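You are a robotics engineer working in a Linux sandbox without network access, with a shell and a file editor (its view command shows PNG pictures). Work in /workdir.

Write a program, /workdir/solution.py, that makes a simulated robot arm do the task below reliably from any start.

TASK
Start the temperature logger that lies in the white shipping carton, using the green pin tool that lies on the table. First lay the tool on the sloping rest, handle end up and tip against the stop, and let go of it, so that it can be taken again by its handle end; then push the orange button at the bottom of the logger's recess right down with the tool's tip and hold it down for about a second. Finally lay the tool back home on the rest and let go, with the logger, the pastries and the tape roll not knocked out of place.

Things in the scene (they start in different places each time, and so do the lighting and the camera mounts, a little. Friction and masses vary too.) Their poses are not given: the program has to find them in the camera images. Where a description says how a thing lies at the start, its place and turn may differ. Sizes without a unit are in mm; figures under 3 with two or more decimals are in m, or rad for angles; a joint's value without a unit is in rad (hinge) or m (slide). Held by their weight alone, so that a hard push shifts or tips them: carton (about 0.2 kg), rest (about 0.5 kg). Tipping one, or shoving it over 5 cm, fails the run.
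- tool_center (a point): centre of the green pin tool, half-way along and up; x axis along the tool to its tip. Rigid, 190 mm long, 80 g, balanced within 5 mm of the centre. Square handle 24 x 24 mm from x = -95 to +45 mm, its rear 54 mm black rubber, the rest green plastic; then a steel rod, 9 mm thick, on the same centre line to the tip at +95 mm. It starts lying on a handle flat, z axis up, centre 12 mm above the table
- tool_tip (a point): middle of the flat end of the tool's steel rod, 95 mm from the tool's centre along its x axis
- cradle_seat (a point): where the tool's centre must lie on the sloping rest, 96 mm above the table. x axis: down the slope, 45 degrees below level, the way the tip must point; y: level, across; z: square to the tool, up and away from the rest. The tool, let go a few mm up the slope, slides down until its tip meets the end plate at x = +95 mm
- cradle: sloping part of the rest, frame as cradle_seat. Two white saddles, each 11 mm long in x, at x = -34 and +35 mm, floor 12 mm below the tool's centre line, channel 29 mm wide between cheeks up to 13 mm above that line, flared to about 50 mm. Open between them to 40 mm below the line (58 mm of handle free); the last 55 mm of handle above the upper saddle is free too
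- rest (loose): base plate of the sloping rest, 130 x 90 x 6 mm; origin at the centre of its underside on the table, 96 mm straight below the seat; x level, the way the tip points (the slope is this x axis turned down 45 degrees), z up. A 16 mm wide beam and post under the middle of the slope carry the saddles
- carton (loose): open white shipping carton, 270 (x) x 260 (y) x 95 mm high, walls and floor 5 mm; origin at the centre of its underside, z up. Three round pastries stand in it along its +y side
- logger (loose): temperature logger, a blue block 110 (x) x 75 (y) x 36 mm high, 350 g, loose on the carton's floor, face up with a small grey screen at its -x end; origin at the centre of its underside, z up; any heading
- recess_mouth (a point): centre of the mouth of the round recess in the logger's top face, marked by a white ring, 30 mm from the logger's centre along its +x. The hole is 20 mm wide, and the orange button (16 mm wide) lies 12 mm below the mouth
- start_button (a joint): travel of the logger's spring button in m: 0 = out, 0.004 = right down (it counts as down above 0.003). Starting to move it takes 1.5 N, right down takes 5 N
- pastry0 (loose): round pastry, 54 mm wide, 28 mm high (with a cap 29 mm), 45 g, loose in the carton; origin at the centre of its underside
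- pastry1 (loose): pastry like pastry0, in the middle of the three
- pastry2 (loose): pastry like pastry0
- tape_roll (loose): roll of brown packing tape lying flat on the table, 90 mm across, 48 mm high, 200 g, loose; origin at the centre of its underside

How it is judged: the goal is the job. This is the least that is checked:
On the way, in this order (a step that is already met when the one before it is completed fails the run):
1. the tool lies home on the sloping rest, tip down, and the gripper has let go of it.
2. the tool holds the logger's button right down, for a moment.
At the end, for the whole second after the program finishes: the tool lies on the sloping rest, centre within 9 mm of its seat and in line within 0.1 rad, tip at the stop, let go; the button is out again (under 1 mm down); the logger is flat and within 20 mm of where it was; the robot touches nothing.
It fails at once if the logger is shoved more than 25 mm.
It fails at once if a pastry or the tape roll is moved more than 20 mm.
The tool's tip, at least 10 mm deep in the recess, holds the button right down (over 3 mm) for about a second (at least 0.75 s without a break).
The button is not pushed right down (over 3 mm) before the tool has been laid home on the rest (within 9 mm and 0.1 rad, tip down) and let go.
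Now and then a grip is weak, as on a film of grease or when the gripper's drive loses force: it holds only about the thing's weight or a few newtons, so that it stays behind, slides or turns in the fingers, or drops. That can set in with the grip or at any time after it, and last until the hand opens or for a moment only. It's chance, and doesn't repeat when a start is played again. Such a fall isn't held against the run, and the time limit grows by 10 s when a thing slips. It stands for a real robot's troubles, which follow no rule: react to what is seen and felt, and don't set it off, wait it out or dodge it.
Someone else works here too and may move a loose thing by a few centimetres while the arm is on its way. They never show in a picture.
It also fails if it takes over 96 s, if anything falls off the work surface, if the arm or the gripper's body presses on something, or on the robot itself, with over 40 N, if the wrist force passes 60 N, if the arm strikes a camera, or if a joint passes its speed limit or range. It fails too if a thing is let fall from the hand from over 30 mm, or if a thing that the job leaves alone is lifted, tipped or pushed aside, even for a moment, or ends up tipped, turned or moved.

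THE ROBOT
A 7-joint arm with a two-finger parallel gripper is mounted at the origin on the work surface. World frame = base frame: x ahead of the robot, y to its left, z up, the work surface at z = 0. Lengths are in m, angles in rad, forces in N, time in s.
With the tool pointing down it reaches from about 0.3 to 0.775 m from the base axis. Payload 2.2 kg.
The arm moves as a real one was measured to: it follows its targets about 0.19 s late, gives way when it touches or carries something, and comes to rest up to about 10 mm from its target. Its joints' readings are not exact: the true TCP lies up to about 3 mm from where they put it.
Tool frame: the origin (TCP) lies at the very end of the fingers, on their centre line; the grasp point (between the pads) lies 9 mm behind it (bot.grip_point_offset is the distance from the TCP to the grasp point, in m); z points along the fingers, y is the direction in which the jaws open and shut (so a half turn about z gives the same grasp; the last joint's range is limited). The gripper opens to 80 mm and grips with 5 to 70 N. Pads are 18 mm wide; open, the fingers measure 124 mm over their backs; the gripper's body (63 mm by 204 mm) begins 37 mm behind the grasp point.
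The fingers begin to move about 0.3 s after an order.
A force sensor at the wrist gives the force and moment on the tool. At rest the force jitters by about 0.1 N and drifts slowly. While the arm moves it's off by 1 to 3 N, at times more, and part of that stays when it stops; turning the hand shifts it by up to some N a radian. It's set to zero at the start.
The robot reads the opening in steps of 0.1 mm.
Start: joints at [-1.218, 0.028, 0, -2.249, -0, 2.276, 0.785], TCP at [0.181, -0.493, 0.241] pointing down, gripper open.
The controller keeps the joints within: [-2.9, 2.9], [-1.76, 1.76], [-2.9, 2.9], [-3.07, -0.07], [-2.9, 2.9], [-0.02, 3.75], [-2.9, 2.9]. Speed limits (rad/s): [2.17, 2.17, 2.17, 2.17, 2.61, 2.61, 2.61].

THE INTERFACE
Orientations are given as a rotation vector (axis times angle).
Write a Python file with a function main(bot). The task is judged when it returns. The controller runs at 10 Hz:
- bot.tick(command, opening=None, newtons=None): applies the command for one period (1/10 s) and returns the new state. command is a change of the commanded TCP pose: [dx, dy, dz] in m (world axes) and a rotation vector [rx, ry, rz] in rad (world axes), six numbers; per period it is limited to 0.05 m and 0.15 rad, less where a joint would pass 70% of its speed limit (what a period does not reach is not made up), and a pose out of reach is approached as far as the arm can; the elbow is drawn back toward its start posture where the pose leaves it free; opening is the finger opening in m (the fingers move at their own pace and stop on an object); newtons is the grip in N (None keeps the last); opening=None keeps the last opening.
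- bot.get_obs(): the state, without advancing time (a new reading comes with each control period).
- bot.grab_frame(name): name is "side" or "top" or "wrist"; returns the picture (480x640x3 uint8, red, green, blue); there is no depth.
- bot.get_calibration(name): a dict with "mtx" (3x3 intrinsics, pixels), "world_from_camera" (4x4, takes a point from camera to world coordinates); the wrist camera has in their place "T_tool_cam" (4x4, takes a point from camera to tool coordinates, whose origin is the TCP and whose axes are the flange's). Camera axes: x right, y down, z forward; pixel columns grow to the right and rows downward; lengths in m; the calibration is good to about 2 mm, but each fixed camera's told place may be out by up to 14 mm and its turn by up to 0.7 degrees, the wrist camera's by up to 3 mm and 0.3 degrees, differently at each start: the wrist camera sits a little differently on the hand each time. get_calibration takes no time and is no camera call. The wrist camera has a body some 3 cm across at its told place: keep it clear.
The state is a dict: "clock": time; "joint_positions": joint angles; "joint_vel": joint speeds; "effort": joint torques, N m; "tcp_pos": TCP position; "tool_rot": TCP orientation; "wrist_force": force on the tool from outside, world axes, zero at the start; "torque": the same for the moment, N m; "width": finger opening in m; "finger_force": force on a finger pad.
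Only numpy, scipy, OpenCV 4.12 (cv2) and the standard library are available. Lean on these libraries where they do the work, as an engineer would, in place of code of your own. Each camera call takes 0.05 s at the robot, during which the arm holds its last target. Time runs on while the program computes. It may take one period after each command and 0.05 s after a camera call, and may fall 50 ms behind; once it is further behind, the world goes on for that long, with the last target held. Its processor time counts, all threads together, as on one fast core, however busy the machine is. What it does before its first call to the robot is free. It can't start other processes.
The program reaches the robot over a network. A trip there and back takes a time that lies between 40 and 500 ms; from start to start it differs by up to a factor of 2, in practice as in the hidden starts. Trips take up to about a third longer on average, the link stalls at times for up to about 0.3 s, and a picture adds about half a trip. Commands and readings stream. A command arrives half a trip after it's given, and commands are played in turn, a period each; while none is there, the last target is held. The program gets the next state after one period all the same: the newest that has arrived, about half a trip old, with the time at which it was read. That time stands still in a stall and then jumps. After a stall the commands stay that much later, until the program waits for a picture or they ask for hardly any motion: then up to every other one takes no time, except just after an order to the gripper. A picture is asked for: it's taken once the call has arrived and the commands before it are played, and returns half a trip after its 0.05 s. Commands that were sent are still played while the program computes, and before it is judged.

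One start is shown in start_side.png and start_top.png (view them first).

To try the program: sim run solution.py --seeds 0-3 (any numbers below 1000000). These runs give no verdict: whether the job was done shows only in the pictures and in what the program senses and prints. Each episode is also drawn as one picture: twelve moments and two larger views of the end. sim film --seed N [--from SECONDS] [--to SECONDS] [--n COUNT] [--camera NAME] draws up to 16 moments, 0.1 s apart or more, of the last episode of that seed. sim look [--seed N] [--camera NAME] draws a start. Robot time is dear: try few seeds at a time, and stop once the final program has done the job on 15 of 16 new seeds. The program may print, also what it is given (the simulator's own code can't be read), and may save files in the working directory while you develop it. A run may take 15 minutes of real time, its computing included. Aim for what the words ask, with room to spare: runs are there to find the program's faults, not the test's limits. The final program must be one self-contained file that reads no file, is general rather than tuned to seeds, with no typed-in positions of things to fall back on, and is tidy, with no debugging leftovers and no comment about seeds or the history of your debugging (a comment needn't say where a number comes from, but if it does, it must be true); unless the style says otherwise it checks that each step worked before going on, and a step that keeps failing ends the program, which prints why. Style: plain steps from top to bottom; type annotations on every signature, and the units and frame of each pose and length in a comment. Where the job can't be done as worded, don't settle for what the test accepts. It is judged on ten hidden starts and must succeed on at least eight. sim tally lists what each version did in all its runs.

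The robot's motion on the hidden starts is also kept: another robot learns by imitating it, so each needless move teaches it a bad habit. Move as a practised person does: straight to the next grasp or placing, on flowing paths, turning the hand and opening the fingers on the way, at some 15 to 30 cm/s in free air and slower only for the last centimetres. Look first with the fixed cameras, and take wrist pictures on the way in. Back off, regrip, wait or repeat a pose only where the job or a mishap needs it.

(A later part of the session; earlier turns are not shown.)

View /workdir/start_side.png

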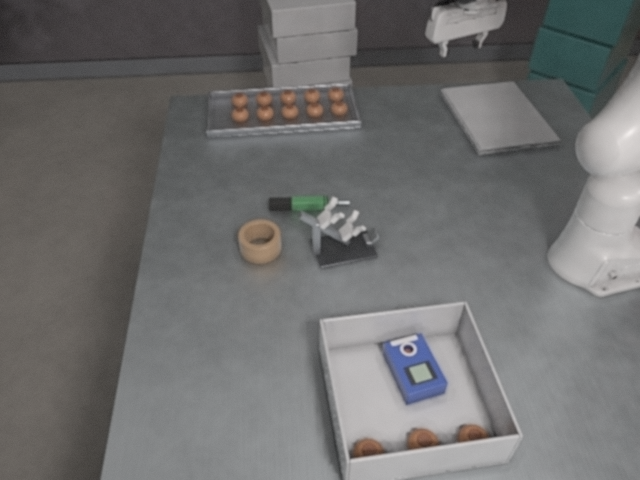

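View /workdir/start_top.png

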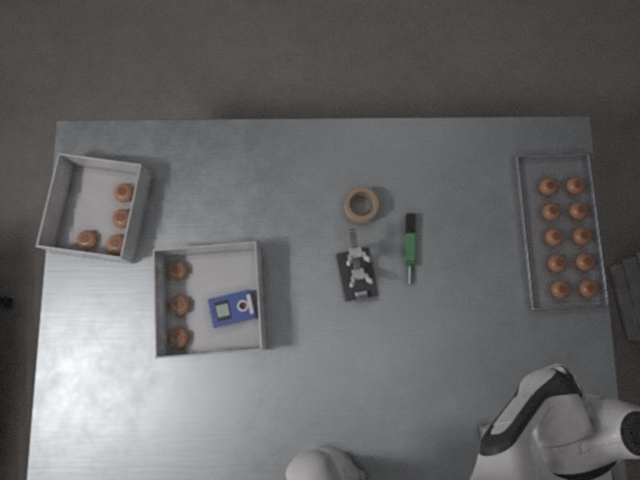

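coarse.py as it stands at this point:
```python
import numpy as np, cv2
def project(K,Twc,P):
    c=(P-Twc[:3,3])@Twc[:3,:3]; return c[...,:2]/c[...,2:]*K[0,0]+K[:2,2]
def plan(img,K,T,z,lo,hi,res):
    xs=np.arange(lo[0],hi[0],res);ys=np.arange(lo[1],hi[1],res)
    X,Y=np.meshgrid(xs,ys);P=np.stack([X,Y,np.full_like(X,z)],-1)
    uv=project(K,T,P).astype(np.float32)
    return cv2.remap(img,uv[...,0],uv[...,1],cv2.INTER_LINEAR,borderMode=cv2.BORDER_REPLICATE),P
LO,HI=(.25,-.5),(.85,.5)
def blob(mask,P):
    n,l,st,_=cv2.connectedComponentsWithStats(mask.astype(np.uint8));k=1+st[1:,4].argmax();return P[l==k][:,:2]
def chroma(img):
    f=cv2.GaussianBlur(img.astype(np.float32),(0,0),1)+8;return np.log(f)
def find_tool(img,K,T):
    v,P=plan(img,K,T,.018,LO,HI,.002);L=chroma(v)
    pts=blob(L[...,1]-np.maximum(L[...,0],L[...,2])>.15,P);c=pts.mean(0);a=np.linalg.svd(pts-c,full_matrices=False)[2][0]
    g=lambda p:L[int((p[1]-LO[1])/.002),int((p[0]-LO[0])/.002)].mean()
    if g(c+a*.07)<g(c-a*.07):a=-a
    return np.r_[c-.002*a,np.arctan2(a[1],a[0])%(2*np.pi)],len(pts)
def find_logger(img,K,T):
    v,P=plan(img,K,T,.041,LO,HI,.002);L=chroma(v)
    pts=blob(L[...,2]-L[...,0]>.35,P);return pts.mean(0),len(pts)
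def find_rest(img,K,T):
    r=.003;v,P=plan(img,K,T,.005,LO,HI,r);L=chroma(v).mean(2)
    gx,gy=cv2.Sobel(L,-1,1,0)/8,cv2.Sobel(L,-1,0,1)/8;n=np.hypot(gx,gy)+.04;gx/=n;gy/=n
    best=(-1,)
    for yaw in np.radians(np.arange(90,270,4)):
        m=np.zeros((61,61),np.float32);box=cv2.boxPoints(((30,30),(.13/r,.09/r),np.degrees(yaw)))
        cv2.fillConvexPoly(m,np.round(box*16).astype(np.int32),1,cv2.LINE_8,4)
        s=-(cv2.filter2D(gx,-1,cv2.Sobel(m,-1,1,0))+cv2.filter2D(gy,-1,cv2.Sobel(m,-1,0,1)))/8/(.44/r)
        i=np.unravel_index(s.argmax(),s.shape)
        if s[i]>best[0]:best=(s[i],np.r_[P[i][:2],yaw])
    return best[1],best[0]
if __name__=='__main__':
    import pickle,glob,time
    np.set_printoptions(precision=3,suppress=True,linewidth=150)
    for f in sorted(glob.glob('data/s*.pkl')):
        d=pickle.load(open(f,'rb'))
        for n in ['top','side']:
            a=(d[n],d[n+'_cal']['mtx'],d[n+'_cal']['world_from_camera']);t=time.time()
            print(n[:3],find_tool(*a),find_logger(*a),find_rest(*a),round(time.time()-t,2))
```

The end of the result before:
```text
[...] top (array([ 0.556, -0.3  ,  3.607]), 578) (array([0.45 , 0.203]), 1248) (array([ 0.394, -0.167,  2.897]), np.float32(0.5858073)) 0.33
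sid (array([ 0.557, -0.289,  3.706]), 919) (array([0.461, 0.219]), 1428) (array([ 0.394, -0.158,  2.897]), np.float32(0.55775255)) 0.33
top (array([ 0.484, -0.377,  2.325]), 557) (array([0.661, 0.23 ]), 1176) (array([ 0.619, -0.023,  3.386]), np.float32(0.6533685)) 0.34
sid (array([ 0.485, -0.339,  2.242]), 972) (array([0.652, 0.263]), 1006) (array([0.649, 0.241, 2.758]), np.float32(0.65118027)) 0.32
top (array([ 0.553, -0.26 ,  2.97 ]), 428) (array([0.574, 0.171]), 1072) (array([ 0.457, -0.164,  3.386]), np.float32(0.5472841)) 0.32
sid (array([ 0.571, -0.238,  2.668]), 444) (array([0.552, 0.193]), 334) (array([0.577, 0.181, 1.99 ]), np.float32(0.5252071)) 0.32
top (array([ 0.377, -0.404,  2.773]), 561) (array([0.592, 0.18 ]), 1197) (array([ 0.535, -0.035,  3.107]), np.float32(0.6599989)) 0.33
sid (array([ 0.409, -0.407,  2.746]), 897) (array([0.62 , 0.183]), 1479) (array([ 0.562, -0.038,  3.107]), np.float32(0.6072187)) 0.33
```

```bash
cd /workdir; sed -i 's/L=chroma(v).mean(2)/L=chroma(v).max(2)/; s/def find_rest(img,K,T):/def find_rest(img,K,T,avoid):/; s/        i=np.unravel_index/        s[np.linalg.norm(P[...,:2]-avoid,axis=2)<.16]=-1\n        i=np.unravel_index/' coarse.py
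cat > rec.py <<'E'
import pickle,time,numpy as np
class Rec:
    def __init__(s,b): s.b=b;s.log=[];s.pics=[];s.grip_point_offset=b.grip_point_offset;s.cal={n:b.get_calibration(n) for n in['top','side','wrist']}
    def tick(s,c,opening=None,newtons=None):
        o=s.b.tick(c,opening=opening,newtons=newtons);s.log.append((np.array(c),opening,newtons,o));return o
    def get_obs(s): return s.b.get_obs()
    def get_calibration(s,n): return s.b.get_calibration(n)
    def grab_frame(s,n):
        a=s.b.get_obs();im=s.b.grab_frame(n);s.pics.append((n,im,a,s.b.get_obs(),len(s.log)));return im
    def save(s,tag):
        f=f'/workdir/data/{tag}{time.time():.1f}.pkl';pickle.dump(dict(log=s.log,pics=s.pics,cal=s.cal,extra=getattr(s,'extra',None)),open(f,'wb'));print(f)
E
cat > ex1.py <<'E'
import sys;sys.path.insert(0,'/workdir')
import numpy as np
from scipy.spatial.transform import Rotation as Rot
from coarse import *
from rec import Rec
def Rof(p): return Rot.from_euler('z',p[3])*Rot.from_euler('y',p[4])*Rot.from_euler('x',np.pi)
def main(b):
    bot=Rec(b)
    c=bot.cal['top'];a=(bot.grab_frame('top'),c['mtx'],c['world_from_camera']);bot.grab_frame('side')
    tool=find_tool(*a)[0];lg=find_logger(*a)[0];rest=find_rest(*a,lg)[0];print(tool,lg,rest)
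    o=bot.get_obs();cur=np.r_[o['tcp_pos'],-1.218,0]
    def go(g,v=.25,wait=8,pic=True,**k):
        nonlocal cur
        g=np.array(g,float);n=int(max(np.linalg.norm(g[:3]-cur[:3])/v,abs(g[3:]-cur[3:]).max()/1.1)*10)+1
        s=np.convolve(np.ones(n)/n,np.array([1,2,3,2,1])/9).cumsum();p0=cur
        for u in s:
            p=p0+(g-p0)*u;bot.tick(np.r_[p[:3]-cur[:3],(Rof(p)*Rof(cur).inv()).as_rotvec()],**k);cur=p
        if pic: bot.grab_frame('wrist')
        for i in range(wait):o=bot.tick(np.zeros(6),**k)
        if pic: bot.grab_frame('wrist')
        o=bot.get_obs();print(round(o['clock'],1),(o['tcp_pos']-cur[:3]).round(4),(Rot.from_rotvec(o['tool_rot'])*Rof(cur).inv()).as_rotvec().round(3),o['wrist_force'].round(1),o['joint_positions'].round(2))
    d=lambda y:np.array([np.cos(y),np.sin(y)])
    try:
        go([*(tool[:2]-.05*d(tool[2])),.16,tool[2],.4])
        go([*(tool[:2]-.05*d(tool[2])),.25,tool[2],.4],pic=False,wait=0)
        go([*(rest[:2]-.05*d(rest[2])),.22,rest[2],0])
        go([*(rest[:2]-.10*d(rest[2])),.21,rest[2],-.35])
        go([*(rest[:2]-.02*d(rest[2]+1.57)),.22,rest[2]-1.57,-.3])
        go([*(rest[:2]-.10*d(rest[2]+1.57)*-1),.20,rest[2]-1.57,-.0])
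        go([*(rest[:2]-.1*d(rest[2]+1.57)*-1),.25,rest[2]-1.57,-.0],pic=False,wait=0)
        go([*(rest[:2]+.0*d(rest[2])),.24,rest[2]-3.14,0])
        go([*lg,.25,2.8,.5])
        go([*lg,.19,2.8,.5])
    finally: bot.save('e')
E
sim run ex1.py --seeds 6
```

```text
seed 6: ran (27.94 s, 0.42 s of it while the program computed)
  peaks (forces smoothed over 0.04 s; joint_speed as a share of its limit): {'wrist_N': 1.27, 'joint_speed': 0.61}
  printed:
    [ 0.49204461 -0.24417457  3.23545646] [0.53941591 0.24471501] [ 0.484      -0.056       3.17649924]
    6.4 [-0.0015  0.0034  0.0003] [-0.    -0.001 -0.019] [ 0.  -0.2  0. ] [-1.23  0.36  0.77 -2.33 -0.1   2.93 -2.87]
    7.2 [ 0.0076  0.0013 -0.0217] [ 0.008 -0.021 -0.001] [-0.6 -0.4 -0.2] [-1.55  0.31  1.11 -2.29 -0.1   2.77 -2.87]
    9.5 [ 0.0026  0.0005 -0.0073] [ 0.002 -0.006 -0.005] [ 0. -1. -0.] [-0.89  0.15  0.8  -2.23 -0.15  2.34 -2.38]
    11.5 [ 0.0019 -0.0002 -0.0072] [-0.009 -0.008 -0.003] [ 0.1 -0.6  0.1] [-0.4   0.48  0.38 -1.7  -0.21  1.8  -2.33]
    14.9 [ 0.0032 -0.0019 -0.0016] [0.    0.015 0.025] [-0.4 -0.6  0.1] [-0.26  0.01  0.1  -2.33  0.37  2.22 -1.25]
    16.9 [-0.0036  0.0041  0.001 ] [0.018 0.005 0.008] [-0.6 -0.5  0.3] [-0.3   0.05 -0.01 -2.34  0.02  2.38 -1.15]
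    17.5 [ 0.0037  0.0017 -0.0387] [ 0.013 -0.011  0.009] [-0.1 -0.6 -1.5] [-0.3   0.04 -0.01 -2.32  0.02  2.37 -1.15]
    20.7 [ 0.0053  0.0003 -0.002 ] [0.014 0.011 0.01 ] [-0.5  0.1  0.3] [-0.21 -0.05  0.09 -2.35  0.02  2.29  0.61]
    24.8 [ 0.0012 -0.0006  0.0022] [-0.001  0.004 -0.024] [-0.2 -1.   0.2] [ 0.35  0.1   0.13 -2.23 -0.72  2.55 -0.96]
    26.6 [-0.0006 -0.0026 -0.0005] [-0.011  0.01  -0.001] [-0.3 -0.5  0.1] [ 0.46  0.21 -0.01 -2.25 -0.84  2.66 -0.85]
    /workdir/data/e1799217174.3.pkl
seed 6 drawn, picture: /workdir/pics/film_13_6.png
1 run
```

```bash
cd /workdir; python3 - <<'E'
import pickle,glob,cv2,numpy as np
d=pickle.load(open(sorted(glob.glob('data/e*.pkl'))[-1],'rb'))
W=[p for p in d['pics'] if p[0]=='wrist']
for p in W: print(p[2]['clock'],p[3]['clock'],p[4],p[2]['tcp_pos'].round(4),p[3]['tcp_pos'].round(4))
ims=[p[1][...,::-1] for p in W[1::2]]+[W[2][1][...,::-1]]
cv2.imwrite('pics/a.png',np.vstack([np.hstack(ims[i:i+3]) for i in range(0,9,3)]))
c=np.cumsum([l[0][:3] for l in d['log']],0)+[0.1816,-0.49297,0.242]
for i in range(50,115):
    o=d['log'][i][3];print(i,round(o['clock'],3),c[i].round(4),o['tcp_pos'].round(4),o['wrist_force'].round(1))
E
```

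View /workdir/pics/a.png

```text
5.1833 5.4917 45 [ 0.5162 -0.2456  0.1662] [ 0.5347 -0.2345  0.1611]
6.2917 6.4417 53 [ 0.5403 -0.2361  0.1603] [ 0.5403 -0.2361  0.1603]
8.4417 8.5833 73 [ 0.5345 -0.0651  0.2194] [ 0.5342 -0.051   0.2182]
9.3917 9.5417 81 [ 0.5365 -0.0537  0.2124] [ 0.5366 -0.0537  0.2127]
10.325 10.4833 89 [ 0.5581 -0.0496  0.227 ] [ 0.5727 -0.0499  0.2181]
11.3 11.5333 97 [ 0.5853 -0.0528  0.2038] [ 0.5859 -0.0527  0.2028]
13.4333 13.6833 116 [ 0.5049 -0.0402  0.2146] [ 0.491  -0.0381  0.217 ]
14.4917 14.8667 124 [ 0.4865 -0.038   0.2184] [ 0.4865 -0.0379  0.2184]
15.75 15.925 133 [ 0.4852 -0.1307  0.2077] [ 0.4837 -0.1488  0.2022]
16.7167 16.8583 141 [ 0.4838 -0.1519  0.201 ] [ 0.4838 -0.1519  0.201 ]
19.3667 19.6083 166 [ 0.4907 -0.0675  0.2387] [ 0.4896 -0.0575  0.238 ]
20.4167 20.6583 174 [ 0.4894 -0.0557  0.2379] [ 0.4893 -0.0557  0.238 ]
23.65 23.8083 204 [0.5382 0.2358 0.2521] [0.5392 0.2429 0.2519]
24.6167 24.7667 212 [0.5405 0.2441 0.2522] [0.5406 0.2441 0.2522]
25.475 25.625 219 [0.5393 0.2419 0.2129] [0.5386 0.2417 0.1951]
26.4333 26.6167 227 [0.5386 0.2422 0.1893] [0.5389 0.2421 0.1895]
50 6.092 [ 0.5418 -0.2395  0.16  ] [ 0.5403 -0.2361  0.1603] [ 0.  -0.5  0.3]
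51 6.183 [ 0.5418 -0.2395  0.16  ] [ 0.5403 -0.2361  0.1603] [-0.1 -0.3  0.2]
52 6.292 [ 0.5418 -0.2395  0.16  ] [ 0.5403 -0.2361  0.1603] [ 0.1 -0.2  0.2]
53 6.542 [ 0.5418 -0.2395  0.1625] [ 0.5403 -0.2361  0.1603] [-0.1 -0.3 -0. ]
54 6.642 [ 0.5418 -0.2395  0.17  ] [ 0.5405 -0.236   0.1605] [-0.3 -0.6 -0.3]
55 6.742 [ 0.5418 -0.2395  0.185 ] [ 0.5412 -0.2357  0.1618] [ 0.4  0.1 -0.5]
56 6.842 [ 0.5418 -0.2395  0.205 ] [ 0.543  -0.2347  0.1658] [ 0.3 -0.4 -0.1]
57 6.942 [ 0.5418 -0.2395  0.225 ] [ 0.5455 -0.2338  0.1744] [0.3 0.6 0.4]
58 7.042 [ 0.5418 -0.2395  0.24  ] [ 0.5479 -0.2341  0.1897] [-0.9 -0.   0.5]
59 7.133 [ 0.5418 -0.2395  0.2475] [ 0.5493 -0.2357  0.2079] [0.4 0.4 1.8]
60 7.242 [ 0.5418 -0.2395  0.25  ] [ 0.5494 -0.2381  0.2283] [-0.6 -0.4 -0.2]
61 7.333 [ 0.5417 -0.2369  0.2496] [ 0.5487 -0.2394  0.2404] [-0.  -0.3  2.4]
62 7.442 [ 0.5414 -0.2292  0.2483] [ 0.5474 -0.2395  0.2472] [ 0.2 -0.8  1.4]
63 7.542 [ 0.5407 -0.2138  0.2458] [ 0.5469 -0.2379  0.2487] [ 0.1 -1.2  0. ]
64 7.633 [ 0.5398 -0.1932  0.2425] [ 0.5466 -0.234   0.2481] [ 0.4 -1.3 -0.2]
65 7.742 [ 0.5389 -0.17    0.2387] [ 0.5457 -0.2239  0.2456] [ 0.2 -1.7  0.7]
66 7.825 [ 0.5379 -0.1469  0.235 ] [ 0.5455 -0.21    0.2426] [-0.7 -1.7 -0. ]
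67 7.933 [ 0.5369 -0.1237  0.2312] [ 0.5456 -0.1842  0.2386] [ 0.2 -1.5  0.7]
68 8.042 [ 0.5359 -0.1006  0.2275] [ 0.545  -0.1546  0.2348] [ 0.9 -1.4  0. ]
69 8.133 [ 0.535  -0.08    0.2242] [ 0.5428 -0.1305  0.2305] [-0.3 -0.4  0.9]
70 8.233 [ 0.5344 -0.0645  0.2217] [ 0.5392 -0.1061  0.2254] [ 1.3 -0.3 -1.1]
71 8.333 [ 0.5341 -0.0568  0.2204] [ 0.5363 -0.0841  0.2216] [-0.5  0.1  1.4]
72 8.442 [ 0.534  -0.0543  0.22  ] [ 0.5345 -0.0651  0.2194] [-0.1  0.5 -0.3]
73 8.692 [ 0.534  -0.0543  0.22  ] [ 0.5346 -0.0483  0.2174] [-0.2  0.   0.6]
74 8.792 [ 0.534  -0.0543  0.22  ] [ 0.5348 -0.0494  0.217 ] [ 0.1 -0.1  0.3]
75 8.892 [ 0.534  -0.0543  0.22  ] [ 0.535  -0.0519  0.216 ] [-0.8 -0.7  0.4]
76 8.992 [ 0.534  -0.0543  0.22  ] [ 0.5353 -0.0536  0.2148] [ 0.3 -0.4  0.4]
77 9.083 [ 0.534  -0.0543  0.22  ] [ 0.5357 -0.0543  0.2137] [ 0.4 -0.3  0.2]
78 9.192 [ 0.534  -0.0543  0.22  ] [ 0.5361 -0.0542  0.2128] [-0.  -0.8  0.2]
79 9.283 [ 0.534  -0.0543  0.22  ] [ 0.5364 -0.054   0.2124] [-0.2 -0.9 -0.2]
80 9.392 [ 0.534  -0.0543  0.22  ] [ 0.5365 -0.0537  0.2124] [ 0.3 -1.1 -0.2]
81 9.642 [ 0.5353 -0.0542  0.2197] [ 0.5366 -0.0536  0.213 ] [ 0.1 -0.9 -0.1]
82 9.742 [ 0.5395 -0.0541  0.2189] [ 0.5368 -0.0535  0.2134] [-0.1 -0.8  0.3]
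83 9.808 [ 0.5478 -0.0538  0.2172] [ 0.5369 -0.0538  0.2135] [ 0.3 -0.7  0.2]
84 9.933 [ 0.5589 -0.0534  0.215 ] [ 0.5355 -0.0545  0.2152] [-1.3 -0.5  0.2]
85 10.042 [ 0.57   -0.053   0.2128] [ 0.5359 -0.0532  0.2193] [-1.  -0.4  0.3]
86 10.142 [ 0.5784 -0.0527  0.2111] [ 0.5406 -0.0517  0.224 ] [ 0.3 -0.5  1.5]
87 10.242 [ 0.5825 -0.0526  0.2103] [ 0.5493 -0.0502  0.2273] [-0.2 -0.9  2.3]
88 10.325 [ 0.5839 -0.0525  0.21  ] [ 0.5581 -0.0496  0.227 ] [-0.4 -0.3  0.2]
89 10.483 [ 0.5839 -0.0525  0.21  ] [ 0.5727 -0.0499  0.2181] [ 0.6  1.  -0.2]
90 10.692 [ 0.5839 -0.0525  0.21  ] [ 0.5808 -0.0498  0.207 ] [-0.3 -1.2 -0.6]
91 10.8 [ 0.5839 -0.0525  0.21  ] [ 0.5819 -0.0499  0.2064] [-0.4 -0.6 -0.5]
92 10.892 [ 0.5839 -0.0525  0.21  ] [ 0.5828 -0.0508  0.2068] [-0.3 -0.6  0.6]
93 11.0 [ 0.5839 -0.0525  0.21  ] [ 0.5839 -0.0519  0.2064] [-0.2 -0.7  0.6]
94 11.092 [ 0.5839 -0.0525  0.21  ] [ 0.5844 -0.0526  0.2057] [-0.5 -0.4  0.3]
95 11.192 [ 0.5839 -0.0525  0.21  ] [ 0.5849 -0.0529  0.2047] [ 0.1 -0.8 -0.1]
96 11.3 [ 0.5839 -0.0525  0.21  ] [ 0.5853 -0.0528  0.2038] [-0.2 -0.8  0.2]
97 11.633 [ 0.5832 -0.0524  0.2101] [ 0.586  -0.0527  0.203 ] [-0.1 -0.8  0. ]
98 11.733 [ 0.5809 -0.052   0.2103] [ 0.586  -0.0525  0.2033] [ 0.1 -0.2  0.1]
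99 11.833 [ 0.5765 -0.0513  0.2107] [ 0.5858 -0.0525  0.2036] [ 0.4 -0.8  0.2]
100 11.933 [ 0.5705 -0.0503  0.2113] [ 0.5855 -0.0526  0.2041] [ 0.2 -0.8  0.4]
101 12.033 [ 0.5638 -0.0492  0.212 ] [ 0.5843 -0.0525  0.2051] [-0.4 -0.5  0. ]
102 12.125 [ 0.5571 -0.0481  0.2127] [ 0.5807 -0.052   0.206 ] [ 0.4 -0.9  0.5]
103 12.225 [ 0.5504 -0.047   0.2133] [ 0.575  -0.0512  0.2071] [ 0.  -0.2  0.4]
104 12.225 [ 0.5437 -0.0459  0.214 ] [ 0.575  -0.0512  0.2071] [ 0.  -0.2  0.4]
105 12.433 [ 0.537  -0.0448  0.2147] [ 0.5629 -0.0499  0.2091] [-0.5 -0.6  0.1]
106 12.533 [ 0.5303 -0.0437  0.2153] [ 0.5578 -0.05    0.2104] [-0.6 -0.5  0.4]
107 12.625 [ 0.5235 -0.0426  0.216 ] [ 0.5544 -0.0486  0.211 ] [ 1.1 -1.6  0. ]
108 12.725 [ 0.5168 -0.0415  0.2167] [ 0.55   -0.0471  0.2109] [-2.2 -1.2  0.3]
109 12.833 [ 0.5101 -0.0404  0.2173] [ 0.544  -0.046   0.2107] [-1.7 -0.4 -0.5]
110 12.917 [ 0.5034 -0.0393  0.218 ] [ 0.5389 -0.0454  0.2109] [-0.8 -0.9  0.5]
111 13.025 [ 0.4967 -0.0382  0.2187] [ 0.532  -0.0446  0.2116] [ 0.3 -1.5 -1.6]
112 13.133 [ 0.4908 -0.0372  0.2193] [ 0.5249 -0.0436  0.2124] [1.9 0.4 0. ]
113 13.233 [ 0.4863 -0.0365  0.2197] [ 0.5183 -0.0425  0.2132] [ 0.6 -0.9 -0.2]
114 13.325 [ 0.484  -0.0361  0.2199] [ 0.5122 -0.0414  0.2139] [-0.3 -1.9 -1.1]
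```

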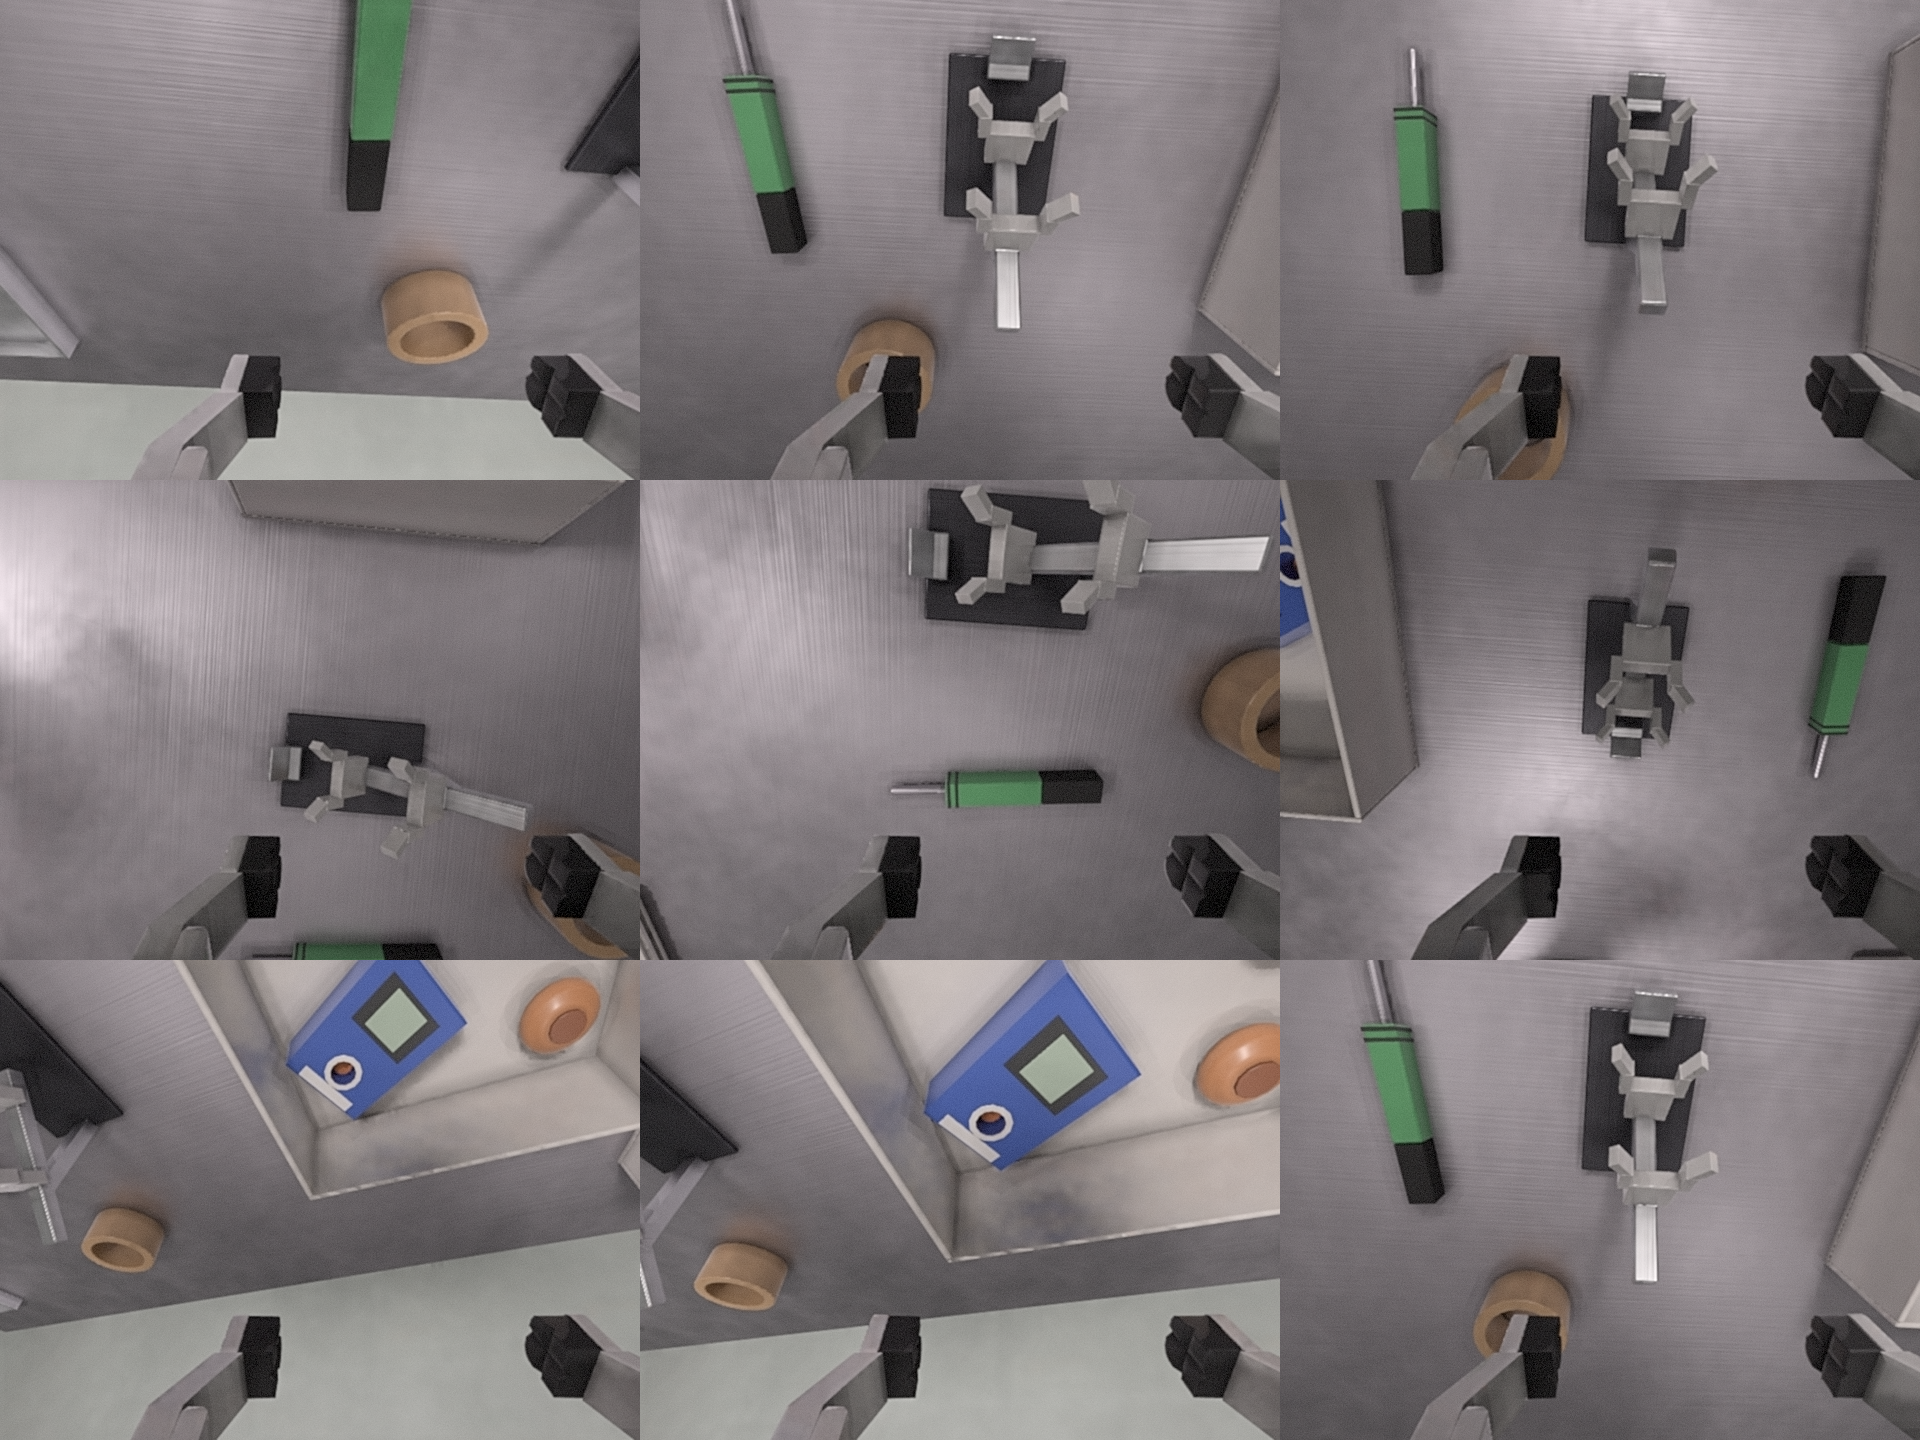

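```bash
cd /workdir; cat > geo.py <<'E'
import pickle,glob,cv2,numpy as np
from scipy.spatial.transform import Rotation as Rot
from scipy.optimize import least_squares
from coarse import project
d=pickle.load(open(sorted(glob.glob('data/e*.pkl'))[0],'rb'))
W=[p for p in d['pics'] if p[0]=='wrist'][1::2]
K=d['cal']['wrist']['mtx'];X=d['cal']['wrist']['T_tool_cam']
def cam(o):
    T=np.eye(4);T[:3,:3]=Rot.from_rotvec(o['tool_rot']).as_matrix();T[:3,3]=o['tcp_pos'];return T@X
C=[cam(p[3]) for p in W]
if __name__=='__main__':
    z=lambda i,x,y,w,h,f:cv2.resize(W[i][1][y:y+h,x:x+w,::-1],None,fx=f,fy=f,interpolation=cv2.INTER_CUBIC)
    a=np.hstack([z(1,280,20,180,320,4),z(2,280,20,180,320,4)])
    cv2.imwrite('pics/a.png',a)
    cv2.imwrite('pics/b.png',np.vstack([z(3,250,215,320,170,5),z(4,255,0,385,160,4)[:,:1540].repeat(1,1) if 0 else cv2.copyMakeBorder(z(4,255,0,385,160,4),0,0,0,60,0)]))
E
python3 geo.py
```

View /workdir/pics/a.png

View /workdir/pics/b.png

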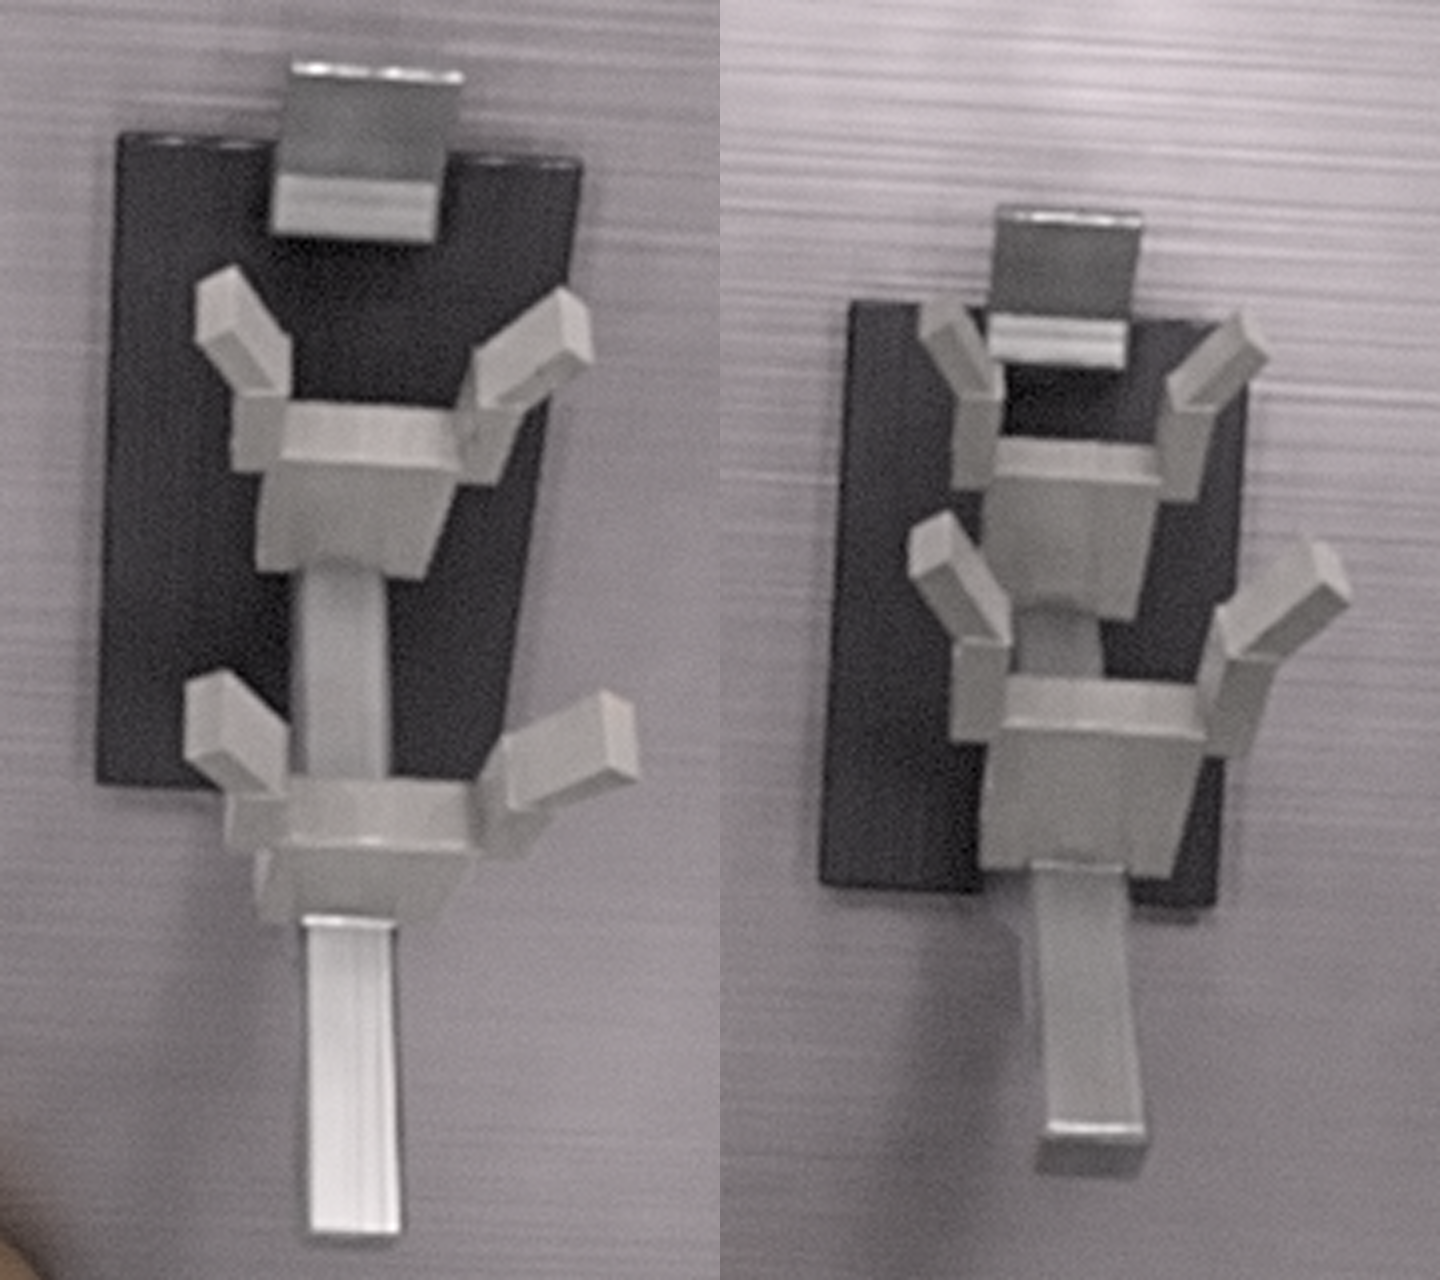

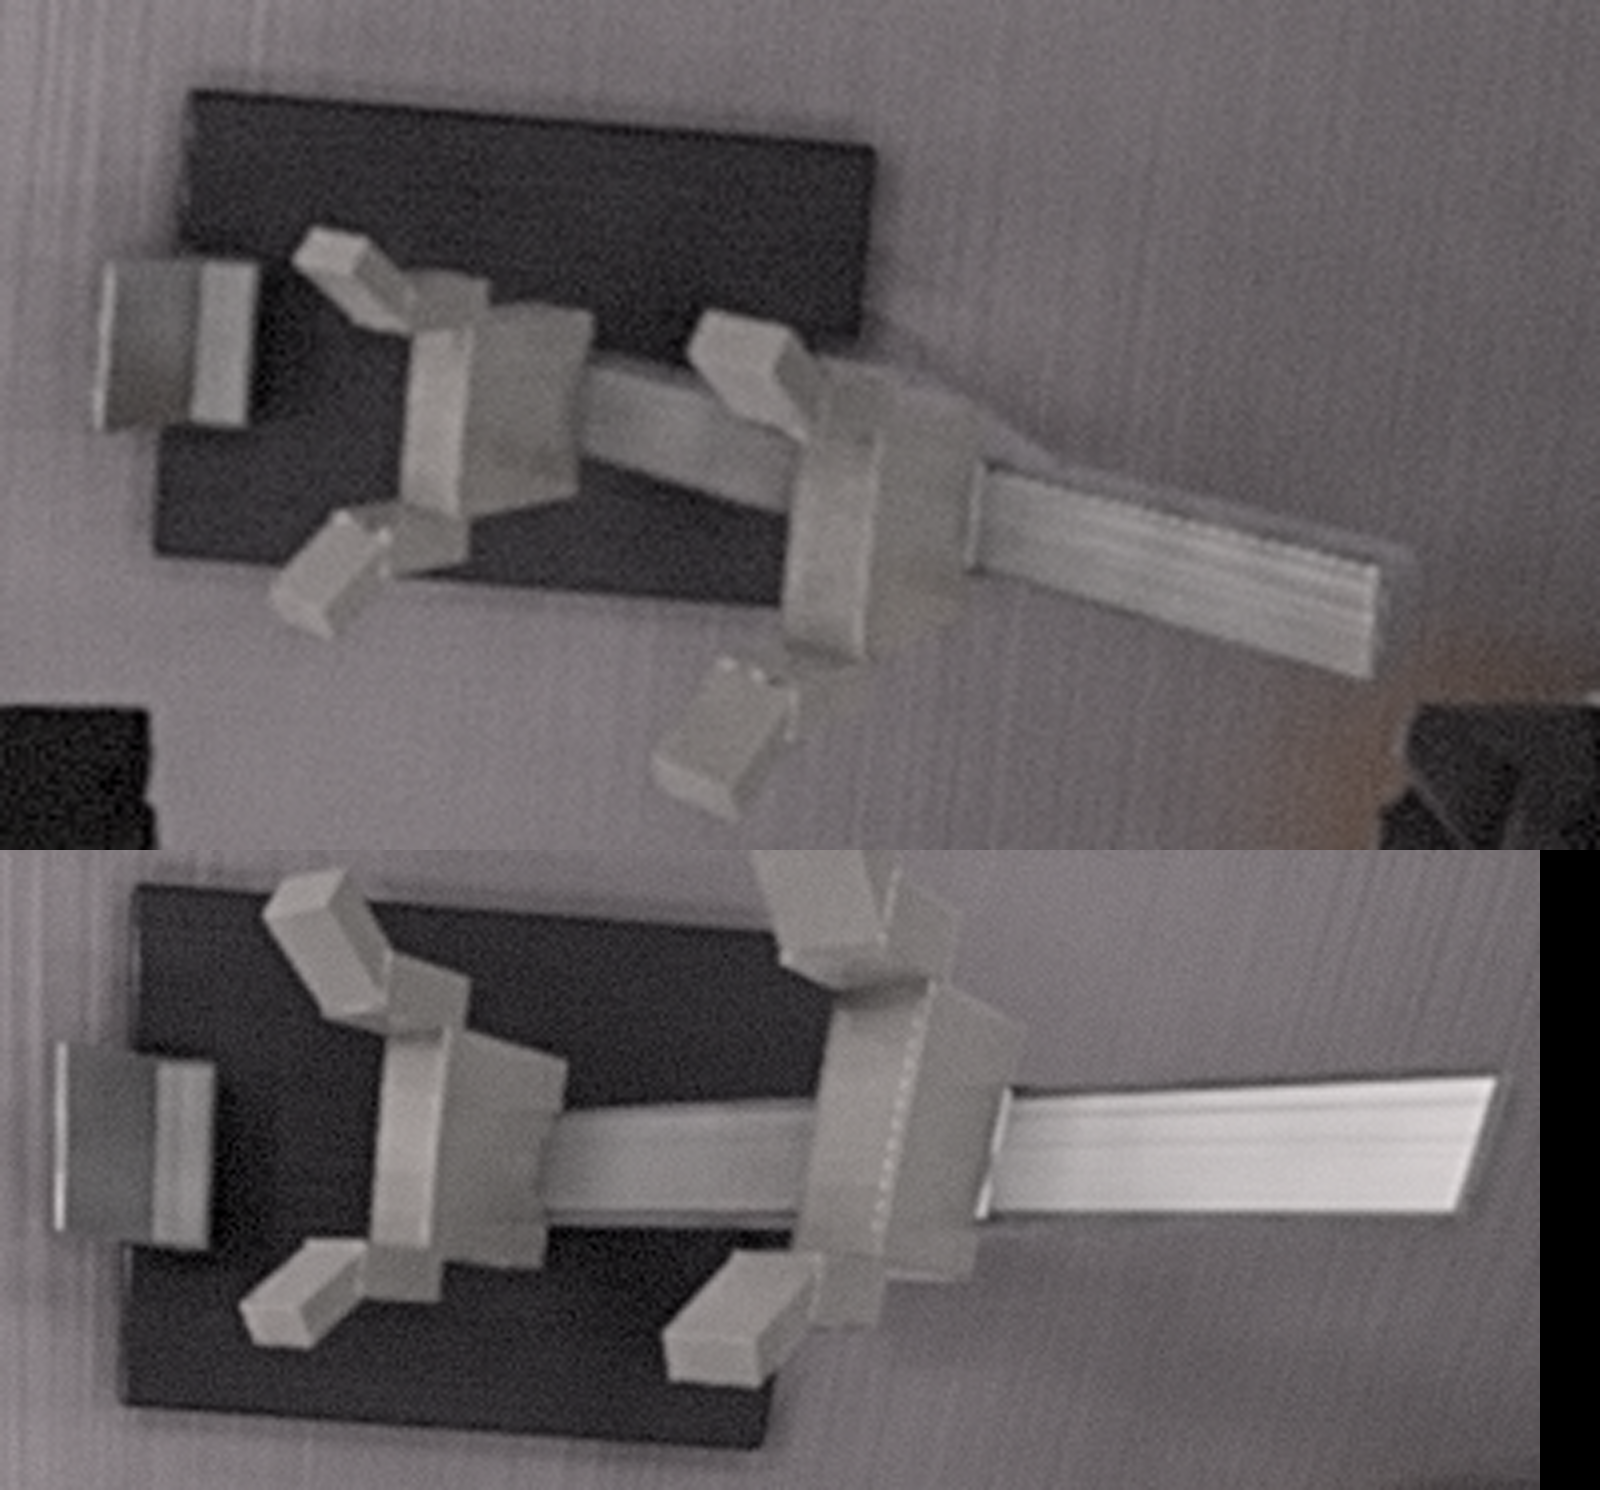

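```bash
cd /workdir; cat > geo2.py <<'E'
from geo import *
np.set_printoptions(precision=1,suppress=True)
px={1:lambda x,y:(280+(x+.5)/4-.5,20+(y+.5)/4-.5),2:lambda x,y:(280+(x-720+.5)/4-.5,20+(y+.5)/4-.5),3:lambda x,y:(250+(x+.5)/5-.5,215+(y+.5)/5-.5),4:lambda x,y:(255+(x+.5)/4-.5,(y-850+.5)/4-.5)}
# rest frame: x to the stop; image left in views 1,2 = +y
base={(65,45):{1:(120,133),2:(850,300),3:(155,553),4:(122,1405)},(65,-45):{1:(582,160),3:(190,90),4:(135,885)},(-65,45):{1:(97,783),2:(820,885),4:(765,1447)},(-65,-45):{2:(1216,906),3:(876,147)}}
def Tr(p):
    T=np.eye(4);T[:3,:3]=Rot.from_euler('z',p[3]).as_matrix();T[:3,3]=p[:3];return T
def res(p,views):
    return np.concatenate([project(K,np.linalg.inv(Tr(p))@C[v],np.array([k[0],k[1],6])/1e3)-px[v](*o[v]) for k,o in base.items() for v in o if v in views])
P={}
for v in [1,2,3,4]:
    r=least_squares(res,[.484,-.056,0,3.17],args=([v],));P[v]=r.x;print(v,r.x*[1e3,1e3,1e3,57.3],abs(r.fun).max())
pts={'lowflare+y top-front-in':{1:(235,266),2:(948,298),3:(272,597),4:(241,1305)},
'lowflare-y top-front-in':{1:(562,287),2:(1243,311),3:(295,263),4:(264,913)},
'lowflare-y rear out':{1:(594,358),2:(1270,355),3:(366,234),4:(343,868)},
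'upflare+y front in':{1:(223,671),2:(947,511),3:(652,765),4:(664,1335)},
'upflare+y rear out':{1:(186,755),2:(912,575),3:(738,818),4:(760,1387)},
'upflare-y front in':{1:(603,690),2:(1310,540),3:(688,353)},
'beam end -y':{1:(400,1232),2:(1145,1130),3:(1380,568),4:(1497,1077)},
'beam end +y':{1:(310,1230),2:(1045,1126),3:(1372,680),4:(1456,1212)},
'stop top +y':{1:(293,66),2:(998,208),3:(97,430),4:(56,1230)},
'stop top -y':{1:(463,73),2:(1142,214),3:(105,263),4:(58,1043)},
'stop lip +y':{1:(274,233),2:(990,362),3:(247,425),4:(208,1248)},
'stop lip root +y':{1:(277,175),2:(991,316),3:(192,422),4:(153,1243)},
'low block bottom rear -y':{1:(424,578),2:(1136,618),3:(592,313),4:(567,1060)},
'low block bottom rear +y':{1:(257,571),3:(576,495),4:(543,1268)},
'low cheek bottom rear -y':{1:(497,484),2:(1196,500),3:(488,279),4:(469,978)},
'low cheek bottom rear +y':{1:(233,470),2:(953,488),3:(467,562),4:(440,1300)},
}
S=np.eye(4);S[:3,:3]=Rot.from_euler('y',45,degrees=True).as_matrix();S[2,3]=.096
for n,o in pts.items():
    r=least_squares(lambda x:np.concatenate([project(K,np.linalg.inv(Tr(P[v])@S)@C[v],x)-px[v](*o[v]) for v in o]),[0,0,0.]);print(n,r.x*1e3,abs(r.fun).max().round(1))
E
python3 geo2.py
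python3 - <<'E'
import sys;sys.path.insert(0,'/workdir')
import os;os.chdir('/workdir')
from geo import *
z=lambda i,x,y,w,h,f:cv2.resize(W[i][1][y:y+h,x:x+w,::-1],None,fx=f,fy=f,interpolation=cv2.INTER_CUBIC)
cv2.imwrite('pics/a.png',np.hstack([z(7,270,0,250,220,4),z(1,70,0,120,220,4)]))
E
```

View /workdir/pics/a.png

```text
1 [486.5 -51.   -4.5 178.8] 0.5921180056937487
2 [486.3 -53.1  -3.6 178.7] 0.31928022900609676
3 [484.7 -53.1  -4.4 178.8] 0.05140926938449297
4 [488.8 -50.6  -4.  179.1] 0.39617664962088384
lowflare+y top-front-in [39.4 24.  16.6] 2.0
lowflare-y top-front-in [ 39.5 -25.8  16.3] 1.1
lowflare-y rear out [ 29.3 -30.6  12.9] 1.3
upflare+y front in [-32.   23.4  18.5] 2.4
upflare+y rear out [-42.2  27.7  14.5] 2.3
upflare-y front in [-30.9 -26.4  16.5] 1.2
beam end -y [-91.4  -7.8 -38.8] 2.4
beam end +y [-91.8   5.5 -38.6] 3.0
stop top +y [95.  14.1  9.3] 0.7
stop top -y [ 96. -15.   9.] 0.4
stop lip +y [ 87.6  14.5 -19.1] 1.0
stop lip root +y [ 94.8  14.6 -12.3] 0.7
low block bottom rear -y [ 27.4 -15.9 -40. ] 0.7
low block bottom rear +y [ 28.1  15.1 -41.4] 0.6
low cheek bottom rear -y [ 28.1 -22.8 -14.1] 0.7
low cheek bottom rear +y [ 26.7  21.3 -13.1] 0.8
```

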